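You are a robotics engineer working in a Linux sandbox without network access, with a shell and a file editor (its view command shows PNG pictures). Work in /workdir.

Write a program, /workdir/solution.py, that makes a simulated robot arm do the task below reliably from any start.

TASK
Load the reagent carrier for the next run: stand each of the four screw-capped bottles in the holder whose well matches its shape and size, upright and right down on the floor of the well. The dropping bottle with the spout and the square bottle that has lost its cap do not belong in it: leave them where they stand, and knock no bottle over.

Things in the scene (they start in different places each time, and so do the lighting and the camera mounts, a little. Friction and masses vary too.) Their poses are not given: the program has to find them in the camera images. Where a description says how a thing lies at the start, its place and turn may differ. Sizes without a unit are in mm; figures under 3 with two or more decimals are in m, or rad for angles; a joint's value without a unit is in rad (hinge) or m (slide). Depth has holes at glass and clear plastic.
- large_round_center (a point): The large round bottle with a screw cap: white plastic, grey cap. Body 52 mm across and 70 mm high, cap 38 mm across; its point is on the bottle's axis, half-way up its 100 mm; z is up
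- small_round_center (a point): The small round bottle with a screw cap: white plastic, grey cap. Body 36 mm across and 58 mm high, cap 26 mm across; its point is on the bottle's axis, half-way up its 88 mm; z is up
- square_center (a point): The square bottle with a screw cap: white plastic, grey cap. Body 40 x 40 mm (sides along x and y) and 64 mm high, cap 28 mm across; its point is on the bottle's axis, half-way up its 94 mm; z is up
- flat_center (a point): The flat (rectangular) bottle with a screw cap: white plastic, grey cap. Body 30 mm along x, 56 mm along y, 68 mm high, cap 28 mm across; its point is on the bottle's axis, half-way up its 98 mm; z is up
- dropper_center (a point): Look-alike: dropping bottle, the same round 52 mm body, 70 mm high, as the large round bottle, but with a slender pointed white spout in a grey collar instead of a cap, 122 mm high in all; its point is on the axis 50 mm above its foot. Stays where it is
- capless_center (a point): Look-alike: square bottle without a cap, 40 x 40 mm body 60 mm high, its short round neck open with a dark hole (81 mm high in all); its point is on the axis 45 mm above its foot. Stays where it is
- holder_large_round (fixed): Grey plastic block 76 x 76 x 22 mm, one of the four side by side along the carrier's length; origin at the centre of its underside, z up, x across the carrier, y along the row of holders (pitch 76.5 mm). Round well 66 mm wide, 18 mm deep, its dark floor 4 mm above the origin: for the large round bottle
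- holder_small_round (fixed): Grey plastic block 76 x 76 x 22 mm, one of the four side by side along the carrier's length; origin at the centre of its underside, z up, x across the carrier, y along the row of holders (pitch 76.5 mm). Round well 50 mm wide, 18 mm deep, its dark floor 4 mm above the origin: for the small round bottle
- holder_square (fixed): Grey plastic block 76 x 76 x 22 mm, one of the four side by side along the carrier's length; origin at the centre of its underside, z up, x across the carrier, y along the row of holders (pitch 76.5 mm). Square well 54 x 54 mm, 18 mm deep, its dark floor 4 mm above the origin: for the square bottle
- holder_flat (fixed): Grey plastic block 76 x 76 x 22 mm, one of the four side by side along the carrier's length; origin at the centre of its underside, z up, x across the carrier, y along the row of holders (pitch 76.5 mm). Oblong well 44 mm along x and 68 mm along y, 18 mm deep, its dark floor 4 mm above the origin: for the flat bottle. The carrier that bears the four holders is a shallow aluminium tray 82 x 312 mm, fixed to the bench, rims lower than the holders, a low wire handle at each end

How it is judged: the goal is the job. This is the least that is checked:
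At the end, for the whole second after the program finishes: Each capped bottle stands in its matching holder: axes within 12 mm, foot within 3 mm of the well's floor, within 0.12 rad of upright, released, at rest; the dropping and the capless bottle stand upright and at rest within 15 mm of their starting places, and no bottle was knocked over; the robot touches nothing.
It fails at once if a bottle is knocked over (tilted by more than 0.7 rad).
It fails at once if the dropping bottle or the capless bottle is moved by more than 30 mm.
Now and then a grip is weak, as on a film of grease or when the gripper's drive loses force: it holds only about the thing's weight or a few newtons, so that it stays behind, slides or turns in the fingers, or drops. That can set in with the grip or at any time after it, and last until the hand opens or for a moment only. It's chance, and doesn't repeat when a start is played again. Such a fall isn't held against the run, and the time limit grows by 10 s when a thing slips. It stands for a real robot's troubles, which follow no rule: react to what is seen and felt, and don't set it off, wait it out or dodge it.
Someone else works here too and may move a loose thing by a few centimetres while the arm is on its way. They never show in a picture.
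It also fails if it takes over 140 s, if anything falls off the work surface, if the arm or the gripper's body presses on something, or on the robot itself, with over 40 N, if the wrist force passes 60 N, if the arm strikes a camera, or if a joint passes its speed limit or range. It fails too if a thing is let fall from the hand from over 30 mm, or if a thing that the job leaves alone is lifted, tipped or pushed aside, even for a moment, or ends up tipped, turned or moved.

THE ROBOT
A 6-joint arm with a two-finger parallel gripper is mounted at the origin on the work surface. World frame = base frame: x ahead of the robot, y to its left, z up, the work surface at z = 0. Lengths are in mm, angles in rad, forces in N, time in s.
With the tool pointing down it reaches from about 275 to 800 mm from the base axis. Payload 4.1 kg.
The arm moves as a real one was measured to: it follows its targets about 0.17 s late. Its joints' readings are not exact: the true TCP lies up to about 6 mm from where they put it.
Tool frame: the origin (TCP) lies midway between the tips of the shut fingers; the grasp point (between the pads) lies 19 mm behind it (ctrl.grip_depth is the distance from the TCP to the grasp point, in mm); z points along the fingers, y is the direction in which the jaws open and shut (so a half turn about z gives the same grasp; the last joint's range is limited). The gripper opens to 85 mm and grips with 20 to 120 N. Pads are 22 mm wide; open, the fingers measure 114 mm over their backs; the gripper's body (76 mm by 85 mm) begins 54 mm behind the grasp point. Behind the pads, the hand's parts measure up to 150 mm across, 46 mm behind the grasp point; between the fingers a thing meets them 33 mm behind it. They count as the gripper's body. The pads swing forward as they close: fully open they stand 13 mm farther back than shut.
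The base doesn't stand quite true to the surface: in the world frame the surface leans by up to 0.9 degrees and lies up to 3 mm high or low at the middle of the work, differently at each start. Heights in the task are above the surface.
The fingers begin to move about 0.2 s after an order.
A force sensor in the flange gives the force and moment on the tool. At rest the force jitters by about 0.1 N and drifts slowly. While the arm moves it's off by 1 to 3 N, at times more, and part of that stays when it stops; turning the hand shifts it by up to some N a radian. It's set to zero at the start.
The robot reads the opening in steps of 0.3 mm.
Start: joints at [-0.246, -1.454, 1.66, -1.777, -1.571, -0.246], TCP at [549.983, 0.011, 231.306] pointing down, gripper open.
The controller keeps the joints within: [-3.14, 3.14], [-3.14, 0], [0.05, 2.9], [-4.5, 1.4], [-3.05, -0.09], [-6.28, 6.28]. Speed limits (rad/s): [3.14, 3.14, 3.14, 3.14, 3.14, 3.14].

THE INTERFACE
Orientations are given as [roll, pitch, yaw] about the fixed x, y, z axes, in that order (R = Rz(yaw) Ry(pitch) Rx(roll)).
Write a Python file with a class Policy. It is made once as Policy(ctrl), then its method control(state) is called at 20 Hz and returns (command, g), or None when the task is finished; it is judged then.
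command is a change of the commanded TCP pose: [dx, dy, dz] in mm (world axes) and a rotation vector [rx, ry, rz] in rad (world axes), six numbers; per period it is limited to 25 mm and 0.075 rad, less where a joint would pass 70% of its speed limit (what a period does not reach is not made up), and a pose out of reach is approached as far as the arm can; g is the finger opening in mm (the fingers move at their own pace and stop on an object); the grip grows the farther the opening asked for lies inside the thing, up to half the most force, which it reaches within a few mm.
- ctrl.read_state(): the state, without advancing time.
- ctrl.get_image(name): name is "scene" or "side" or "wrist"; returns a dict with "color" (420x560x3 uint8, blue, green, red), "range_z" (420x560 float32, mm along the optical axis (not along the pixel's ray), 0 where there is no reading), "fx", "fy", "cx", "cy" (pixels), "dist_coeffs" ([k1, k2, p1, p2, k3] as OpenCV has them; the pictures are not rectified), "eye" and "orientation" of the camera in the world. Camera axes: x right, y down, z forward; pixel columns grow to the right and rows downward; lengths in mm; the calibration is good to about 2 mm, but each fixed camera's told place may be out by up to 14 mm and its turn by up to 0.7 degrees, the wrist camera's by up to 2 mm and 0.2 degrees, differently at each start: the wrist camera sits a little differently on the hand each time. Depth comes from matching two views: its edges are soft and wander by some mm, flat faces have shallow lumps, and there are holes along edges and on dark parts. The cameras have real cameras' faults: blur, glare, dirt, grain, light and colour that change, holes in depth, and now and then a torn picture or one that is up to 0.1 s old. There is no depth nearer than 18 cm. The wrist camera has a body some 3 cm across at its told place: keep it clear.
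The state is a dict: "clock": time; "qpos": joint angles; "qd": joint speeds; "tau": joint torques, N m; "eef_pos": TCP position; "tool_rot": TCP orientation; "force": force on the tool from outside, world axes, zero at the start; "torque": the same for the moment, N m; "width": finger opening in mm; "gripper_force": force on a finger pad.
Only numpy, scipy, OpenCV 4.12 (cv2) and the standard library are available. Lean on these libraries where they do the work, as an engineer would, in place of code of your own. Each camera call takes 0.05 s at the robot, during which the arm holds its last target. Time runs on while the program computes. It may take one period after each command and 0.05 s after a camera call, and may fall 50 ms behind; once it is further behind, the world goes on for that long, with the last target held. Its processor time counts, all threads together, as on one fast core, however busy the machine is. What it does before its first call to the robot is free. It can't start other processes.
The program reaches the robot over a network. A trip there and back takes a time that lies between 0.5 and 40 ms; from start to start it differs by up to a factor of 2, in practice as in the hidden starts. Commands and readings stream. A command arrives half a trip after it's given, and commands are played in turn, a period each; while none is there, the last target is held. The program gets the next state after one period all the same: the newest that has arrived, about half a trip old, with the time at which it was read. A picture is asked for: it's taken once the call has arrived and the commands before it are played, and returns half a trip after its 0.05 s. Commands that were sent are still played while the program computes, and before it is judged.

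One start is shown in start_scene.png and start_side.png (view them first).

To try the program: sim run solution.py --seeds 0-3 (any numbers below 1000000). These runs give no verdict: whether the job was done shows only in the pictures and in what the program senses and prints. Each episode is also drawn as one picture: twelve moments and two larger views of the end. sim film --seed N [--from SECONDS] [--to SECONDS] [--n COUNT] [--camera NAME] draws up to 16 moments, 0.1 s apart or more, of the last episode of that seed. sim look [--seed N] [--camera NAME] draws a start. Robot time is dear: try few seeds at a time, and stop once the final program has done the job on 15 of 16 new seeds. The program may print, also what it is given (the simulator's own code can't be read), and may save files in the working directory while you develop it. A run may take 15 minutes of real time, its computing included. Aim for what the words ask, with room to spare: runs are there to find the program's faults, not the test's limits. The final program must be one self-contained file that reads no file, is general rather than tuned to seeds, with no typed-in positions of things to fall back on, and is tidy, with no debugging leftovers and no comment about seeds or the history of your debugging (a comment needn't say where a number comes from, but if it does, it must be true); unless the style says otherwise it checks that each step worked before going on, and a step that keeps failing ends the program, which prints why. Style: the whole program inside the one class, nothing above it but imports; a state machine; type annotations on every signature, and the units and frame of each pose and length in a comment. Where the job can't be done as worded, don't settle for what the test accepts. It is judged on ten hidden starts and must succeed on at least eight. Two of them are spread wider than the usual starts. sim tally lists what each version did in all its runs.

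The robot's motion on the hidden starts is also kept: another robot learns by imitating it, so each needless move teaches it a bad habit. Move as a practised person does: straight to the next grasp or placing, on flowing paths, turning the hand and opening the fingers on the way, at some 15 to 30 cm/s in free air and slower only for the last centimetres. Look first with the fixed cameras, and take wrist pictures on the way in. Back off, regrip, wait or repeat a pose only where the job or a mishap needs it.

View /workdir/start_scene.png

View /workdir/start_side.png

```bash
cd /workdir; ls -la; sim --help; sim run --help; sim look --help; sim film --help; nproc; python3 -c "import numpy,scipy,cv2;print(numpy.__version__,scipy.__version__,cv2.__version__)"
```

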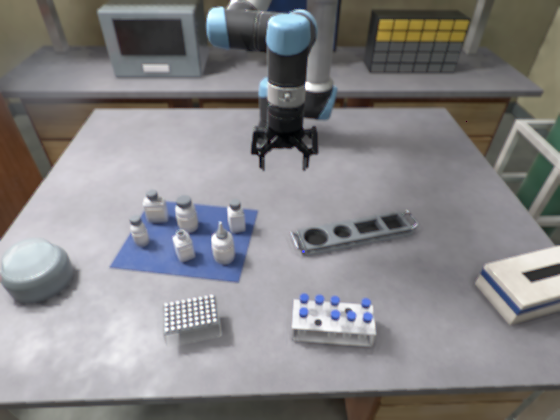

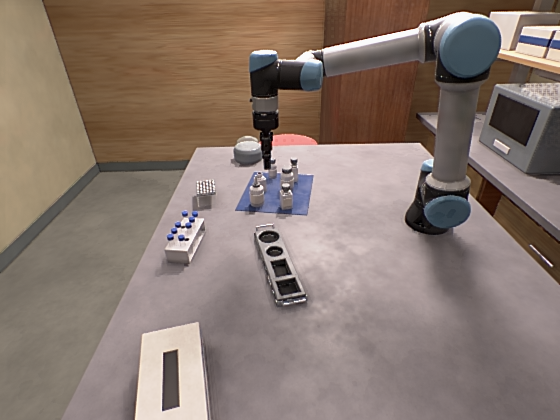

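```text
total 512
drwxr-xr-x  3 agent agent   4096 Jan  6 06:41 .
drwxr-xr-x 23 root  root    4096 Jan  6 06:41 ..
drwxr-xr-x  2 agent agent   4096 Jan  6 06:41 pics
-rw-r--r--  1 agent agent 239900 Jan  1  1970 start_scene.png
-rw-r--r--  1 agent agent 267682 Jan  1  1970 start_side.png
usage: sim [-h] {run,look,film,tally} ...

positional arguments:
  {run,look,film,tally}

options:
  -h, --help            show this help message and exit
usage: sim run [-h] [--seeds SEEDS] [--film] program

positional arguments:
  program

options:
  -h, --help     show this help message and exit
  --seeds SEEDS
  --film
usage: sim look [-h] [--seed SEED] [--camera CAMERA]

options:
  -h, --help       show this help message and exit
  --seed SEED
  --camera CAMERA
usage: sim film [-h] [--seed SEED] [--from START] [--to STOP] [--n N]
                [--camera CAMERA]

options:
  -h, --help       show this help message and exit
  --seed SEED
  --from START
  --to STOP
  --n N
  --camera CAMERA
4
2.3.5 1.16.1 4.12.0
```

```bash
cd /workdir; mkdir -p data; cat > grab.py <<'E'
import numpy as np, pickle, time, os
class Policy:
    def __init__(s, ctrl):
        s.c=ctrl; s.n=0
        print([a for a in dir(ctrl) if not a.startswith('_')], ctrl.grip_depth)
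    def control(s, st):
        d={n:s.c.get_image(n) for n in ('scene','side','wrist')}
        d['st']=st
        k=len(os.listdir('data'))
        pickle.dump(d,open(f'data/g{k}.pkl','wb'))
        print(k,st)
        for n in ('scene','side','wrist'):
            print(n,{a:b for a,b in d[n].items() if a not in('color','range_z')})
        return None
E
sim run grab.py --seeds 0-1; ls pics data; sim tally
```

```text
seed 0: ran (1.46 s)
  peaks (forces smoothed over 0.04 s; joint_speed as a share of its limit): {'wrist_N': 0.02, 'joint_speed': 0.0}
  printed:
    ['MotionError', 'get_image', 'grip_depth', 'read_state'] 18.700000000000003
    0 {'clock': 0.0, 'qpos': array([-0.246096, -1.4535  ,  1.660008, -1.777296, -1.5708  , -0.246108]), 'qd': array([ 2.64274176e-04, -1.90444578e-04, -2.76914235e-05, -1.01087955e-03,
           -6.95543033e-05, -5.95326930e-06]), 'tau': array([-2.47196595e-01, -2.79787722e+01, -2.26454152e+01, -2.53177177e+00,
           -1.63806254e-02,  8.71086492e-03]), 'eef_pos': array([5.49979295e+02, 1.37571428e-02, 2.31301858e+02]), 'tool_rot': array([3.14159112e+00, 8.97079868e-06, 1.20000084e-05]), 'force': array([0., 0., 0.]), 'torque': array([-7.12216829e-05, -1.00211183e-03,  6.06187869e-04]), 'gripper_force': 0.0, 'width': 85.488}
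    scene {'fx': 379.955625, 'fy': 379.955625, 'cx': 281.236875, 'cy': 211.263125, 'dist_coeffs': array([0., 0., 0., 0., 0.]), 'eye': array([1265.50229172,  -41.23602012,  757.67768639]), 'orientation': array([-2.30747506, -0.01898776,  1.5232264 ])}
    side {'fx': 341.29375, 'fy': 340.95250000000004, 'cx': 281.18875, 'cy': 210.34875, 'dist_coeffs': array([-5.334e-02,  6.130e-02,  9.000e-05,  2.300e-04, -2.032e-02]), 'eye': array([527.70055524, 974.30521861, 648.24844266]), 'orientation': array([-2.11464034, -0.02362134, -3.13166001])}
    wrist {'fx': 292.0166666666667, 'fy': 296.15833333333336, 'cx': 279.5, 'cy': 209.5, 'dist_coeffs': array([-0.0428, -0.001 ,  0.    ,  0.    ,  0.    ]), 'eye': array([628.60049911,  16.23492057, 374.71422005]), 'orientation': array([ 2.83148354e+00, -5.86430587e-04, -1.57181600e+00])}
seed 1: ran (1.46 s)
  peaks (forces smoothed over 0.04 s; joint_speed as a share of its limit): {'wrist_N': 0.01, 'joint_speed': 0.0}
  printed:
    ['MotionError', 'get_image', 'grip_depth', 'read_state'] 18.700000000000003
    1 {'clock': 0.0, 'qpos': array([-0.246096, -1.4535  ,  1.659996, -1.777296, -1.5708  , -0.246096]), 'qd': array([-2.74707837e-04,  1.30500395e-04, -2.34454652e-05, -1.20137362e-03,
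            9.11581119e-04,  6.38358422e-04]), 'tau': array([-6.46304519e-02, -2.76354207e+01, -2.26916349e+01, -2.54411228e+00,
            2.69321547e-02,  2.02830413e-02]), 'eef_pos': array([5.49983413e+02, 1.27229054e-02, 2.31307662e+02]), 'tool_rot': array([ 3.14158820e+00, -2.66767054e-06, -8.01803068e-13]), 'force': array([0., 0., 0.]), 'torque': array([0.01161505, 0.00774292, 0.00437668]), 'gripper_force': 0.0, 'width': 85.488}
    scene {'fx': 379.955625, 'fy': 379.955625, 'cx': 281.236875, 'cy': 211.263125, 'dist_coeffs': array([0., 0., 0., 0., 0.]), 'eye': array([1280.29841487,  -53.40716205,  699.96406267]), 'orientation': array([-2.27505377, -0.00935304,  1.48907119])}
    side {'fx': 341.29375, 'fy': 340.95250000000004, 'cx': 281.18875, 'cy': 210.34875, 'dist_coeffs': array([-5.334e-02,  6.130e-02,  9.000e-05,  2.300e-04, -2.032e-02]), 'eye': array([535.42765671, 993.7174259 , 651.67337611]), 'orientation': array([-2.10940595,  0.00360774,  3.12222399])}
    wrist {'fx': 292.0166666666667, 'fy': 296.15833333333336, 'cx': 279.5, 'cy': 209.5, 'dist_coeffs': array([-0.0428, -0.001 ,  0.    ,  0.    ,  0.    ]), 'eye': array([628.60037443,  16.23328231, 374.71568839]), 'orientation': array([ 2.83148364e+00, -5.86409019e-04, -1.57181596e+00])}
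2 run
data:
g0.pkl
g1.pkl

pics:
version 1, grab.py: 2 runs, on seeds 0-1; peak wrist force 0 N, highest fall 0 mm, largest shift of a thing to be left alone 0 mm
The program as it stands hasn't run.
```

```bash
cd /workdir; sim run grab.py --seeds 2-13 >/dev/null; cat > v.py <<'E'
import pickle,cv2,numpy as np,sys
def dv(z):
    m=z>0; lo,hi=np.percentile(z[m],[2,80]); c=cv2.applyColorMap(np.clip((z-lo)/(hi-lo)*255,0,255).astype('u1'),cv2.COLORMAP_TURBO); c[~m]=0; return c
d=pickle.load(open('data/g0.pkl','rb'))
cv2.imwrite('o.png',np.vstack([np.hstack([d[n]['color'] for n in('scene','side','wrist')]),np.hstack([dv(d[n]['range_z']) for n in('scene','side','wrist')])]))
ims=[pickle.load(open(f'data/g{k}.pkl','rb'))['scene']['color'] for k in range(2,14)]
cv2.imwrite('o2.png',np.vstack([np.hstack(ims[i*3:i*3+3]) for i in range(4)]))
E
python3 v.py
```

View /workdir/o.png

View /workdir/o2.png

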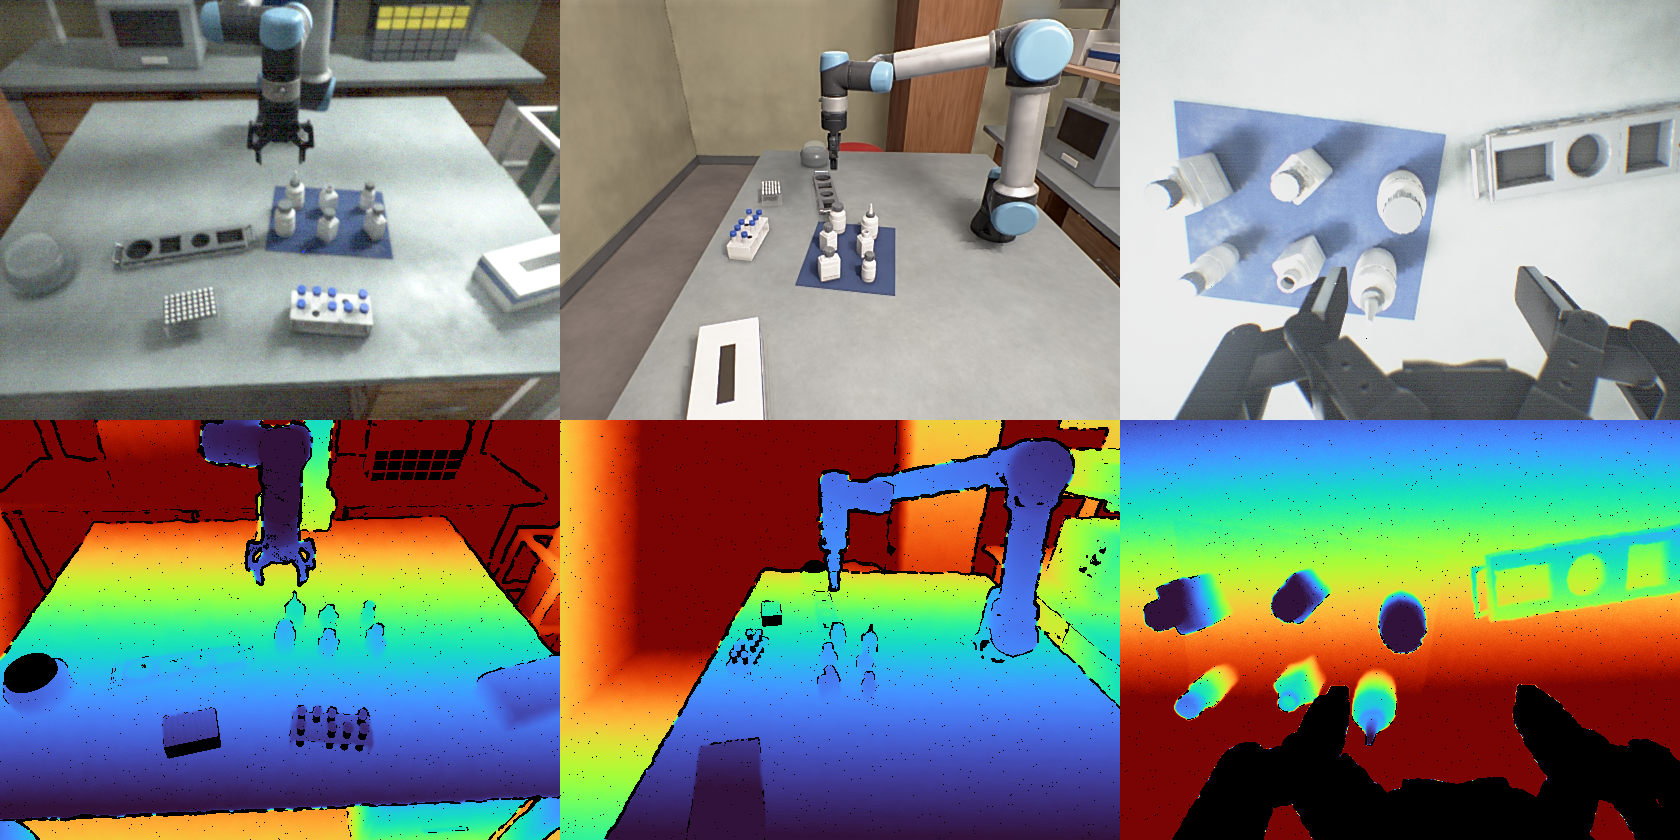

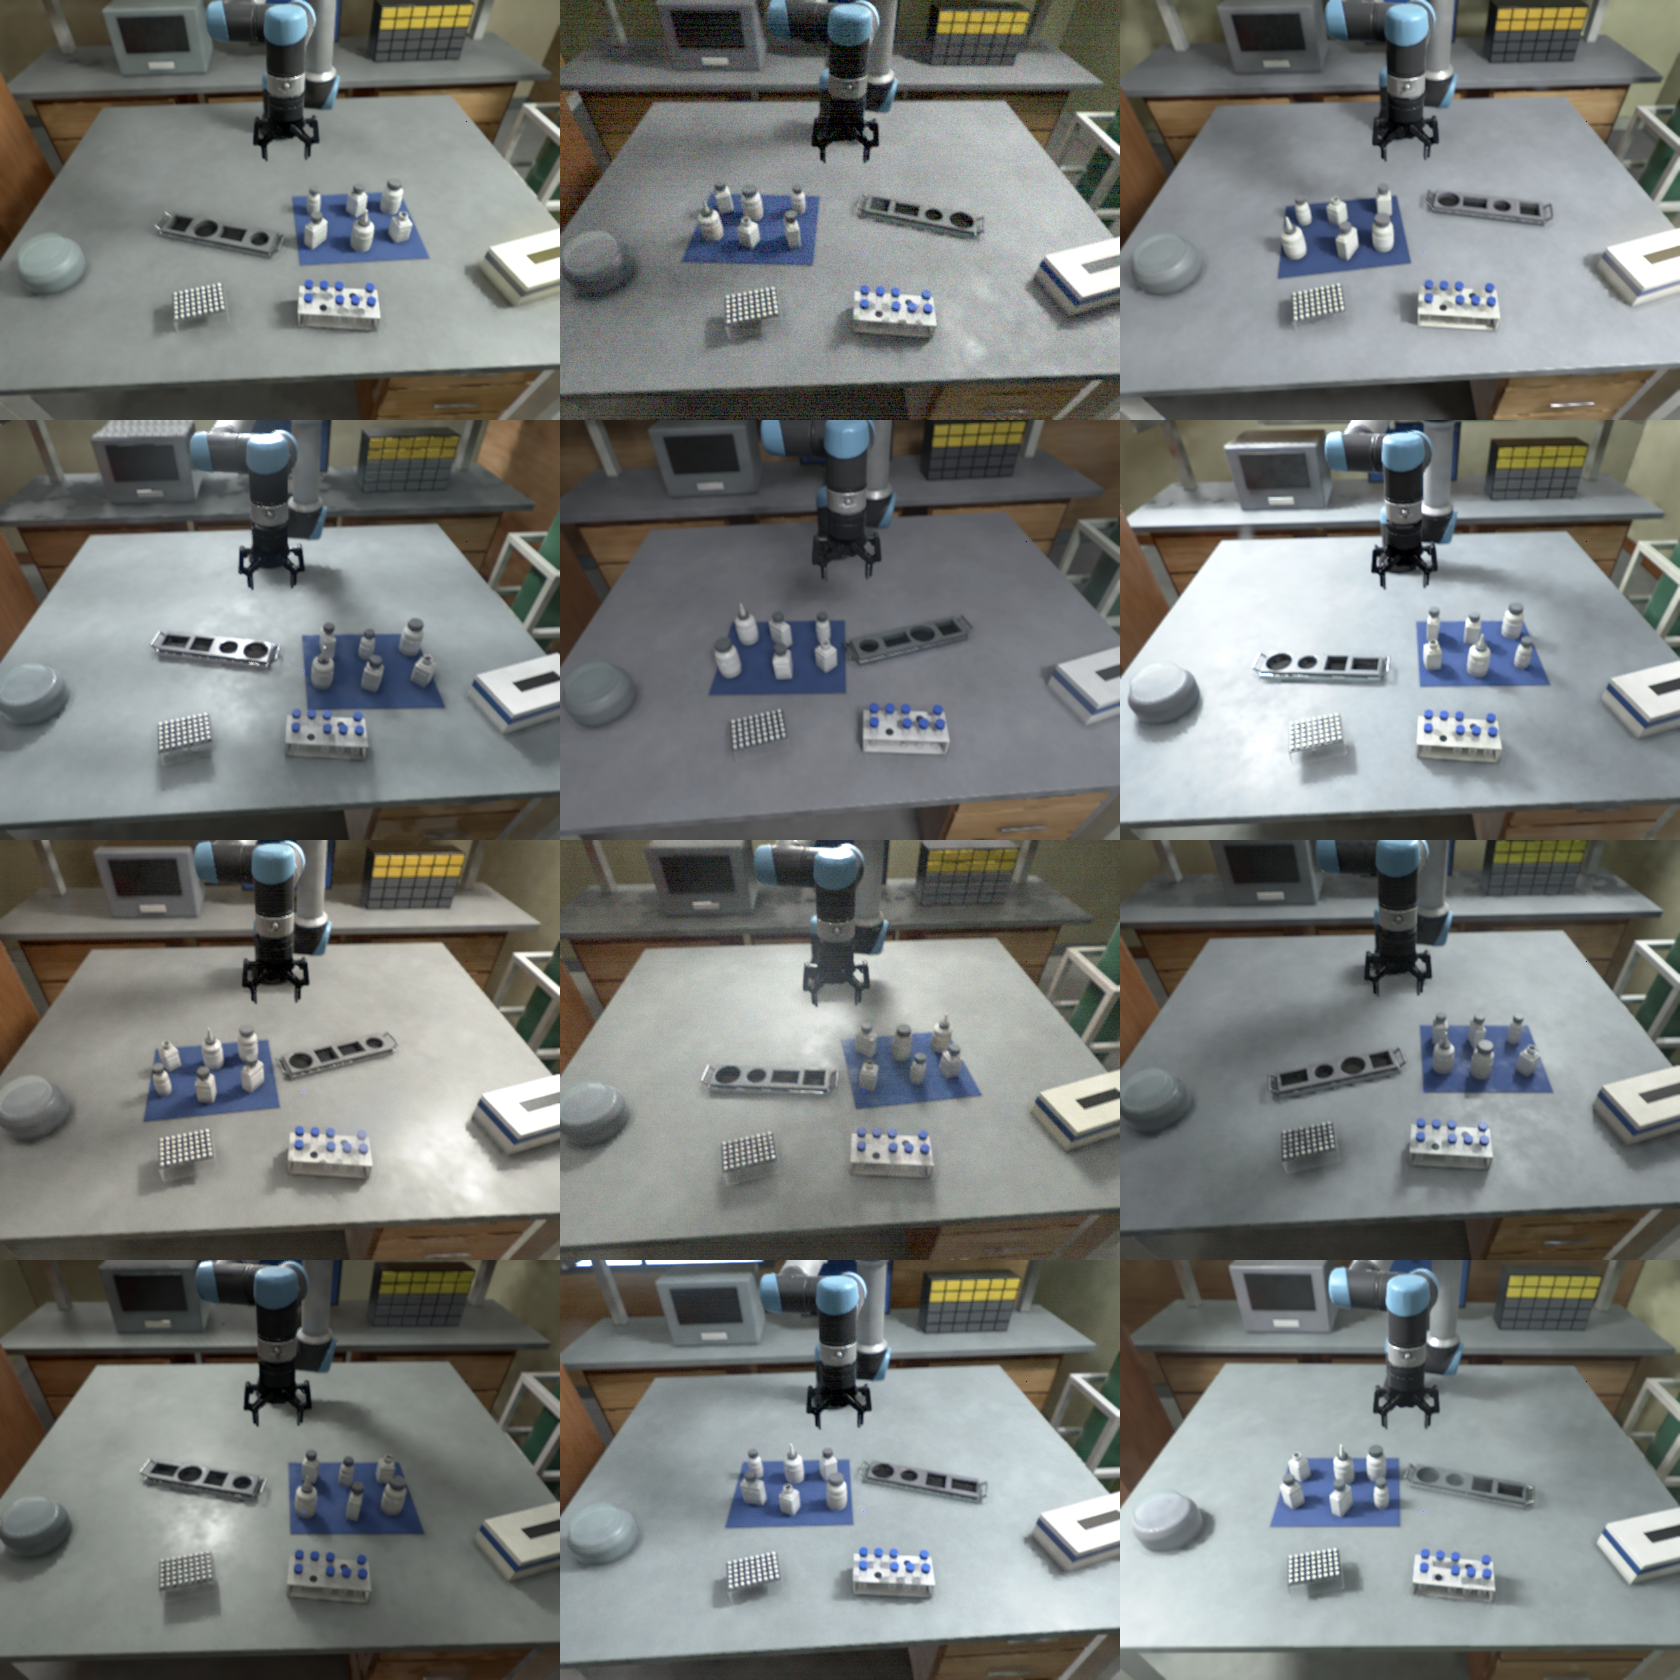

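```bash
cd /workdir; cat > lib.py <<'E'
import pickle,cv2,numpy as np
from scipy.spatial.transform import Rotation as Rot
def cloud(im):
    z=im['range_z']; K=np.array([[im['fx'],0,im['cx']],[0,im['fy'],im['cy']],[0,0,1]])
    v,u=np.mgrid[:420,:560]
    n=cv2.undistortPoints(np.stack([u,v],-1).reshape(-1,1,2).astype('f4'),K,im['dist_coeffs']).reshape(420,560,2)
    P=np.dstack([n*z[...,None],z])@Rot.from_euler('xyz',im['orientation']).as_matrix().T+im['eye']
    return P,z>0
def plane(P):
    m=(abs(P[:,2])<30)&(P[:,0]>250)&(P[:,0]<850)&(abs(P[:,1])<500); Q=P[m]; A=np.c_[Q[:,:2],np.ones(len(Q))]; k=np.ones(len(Q),bool)
    for t in (10,6,4,3,2.5):
        c=np.linalg.lstsq(A[k],Q[k,2],rcond=None)[0]; r=Q[:,2]-A@c; k=abs(r)<t
    return c,r[k].std()
def hmap(P,res=2,x0=280,x1=800,y0=-480,y1=480,top=130):
    H=np.full((int((x1-x0)/res),int((y1-y0)/res)),-99.,'f4')
    i=((P[:,0]-x0)/res).astype(int); j=((P[:,1]-y0)/res).astype(int)
    m=(P[:,0]>x0)&(i<H.shape[0])&(P[:,1]>y0)&(j<H.shape[1])&(P[:,2]<140)
    np.maximum.at(H,(i[m],j[m]),P[m,2])
    c=cv2.applyColorMap(np.clip((H+5)/top*255,0,255).astype('u1'),cv2.COLORMAP_TURBO); c[H<-90]=0
    return c
E
cat > v.py <<'E'
from lib import *
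rows=[]
for k in range(14):
    d=pickle.load(open(f'data/g{k}.pkl','rb')); r=[]
    for n in('scene','side','wrist'):
        P,m=cloud(d[n]); P=P[m]; c,s=plane(P); print(k,n,np.round([c[0]*1e3,c[1]*1e3,c@[550,0,1],s],2))
        P[:,2]-=P[:,:2]@c[:2]+c[2]
        r.append(cv2.resize(hmap(P,3 if n!='wrist' else 2),(640,346),interpolation=cv2.INTER_NEAREST))
    if k<4: rows.append(np.hstack(r))
cv2.imwrite('o.png',np.vstack(rows))
ims=[pickle.load(open(f'data/g{k}.pkl','rb'))['wrist']['color'] for k in range(2,14)]
cv2.imwrite('o2.png',np.vstack([np.hstack(ims[i*3:i*3+3]) for i in range(4)]))
E
python3 v.py
```

View /workdir/o.png

View /workdir/o2.png

```text
0 scene [-8.96 17.42 18.27  1.27]
0 side [-10.31  13.14  -9.53   1.27]
0 wrist [4.31 9.52 6.94 1.05]
1 scene [-11.25   5.17  -8.22   1.27]
1 side [-19.28  -4.15  -5.54   1.25]
1 wrist [-8.43 -4.54  5.02  0.97]
2 scene [ 2.42 22.09 -8.27  1.28]
2 side [12.38 15.47 -9.66  1.29]
2 wrist [8.79 7.75 4.04 1.06]
3 scene [-5.81  7.69  1.82  1.29]
3 side [ 2.05 17.25 -3.46  1.27]
3 wrist [4.71 7.85 3.96 1.  ]
4 scene [17.11  0.13 -7.85  1.28]
4 side [17.63 -7.78  9.93  1.26]
4 wrist [19.88  1.15  4.18  1.05]
5 scene [-15.35  -1.5   13.36   1.28]
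5 side [-14.32   3.32 -10.24   1.29]
5 wrist [-2.01 -2.18  4.66  1.03]
6 scene [-0.18 15.41  7.64  1.27]
6 side [ 6.98 11.67  3.55  1.25]
6 wrist [10.64  6.92  7.78  1.05]
7 scene [ 0.22 -9.28 -6.2   1.29]
7 side [-10.05  -6.54   6.05   1.29]
7 wrist [-0.42 -4.    5.25  1.04]
8 scene [-7.31  3.25 -2.81  1.27]
8 side [-13.75   3.04 -23.41   1.27]
8 wrist [ -2.37 -10.68   3.92   1.04]
9 scene [-6.71  4.32  4.92  1.28]
9 side [-2.66  1.41  7.91  1.29]
9 wrist [-6.13  2.87  8.58  1.06]
10 scene [-5.32 11.45  2.5   1.28]
10 side [-15.88  13.41  -3.77   1.3 ]
10 wrist [-4.71  6.54  4.49  1.03]
11 scene [-0.08 -7.42 -3.04  1.28]
11 side [ 6.79 -2.53  4.55  1.3 ]
11 wrist [11.45 -8.84  4.52  1.06]
12 scene [-4.39  2.19 -5.12  1.29]
12 side [-20.03   3.5    1.62   1.27]
12 wrist [-1.97 -1.63  5.08  1.05]
13 scene [ 17.43 -13.01 -12.27   1.29]
13 side [ 8.62 -9.87  8.75  1.29]
13 wrist [ 14.5  -10.32   8.89   1.03]
```

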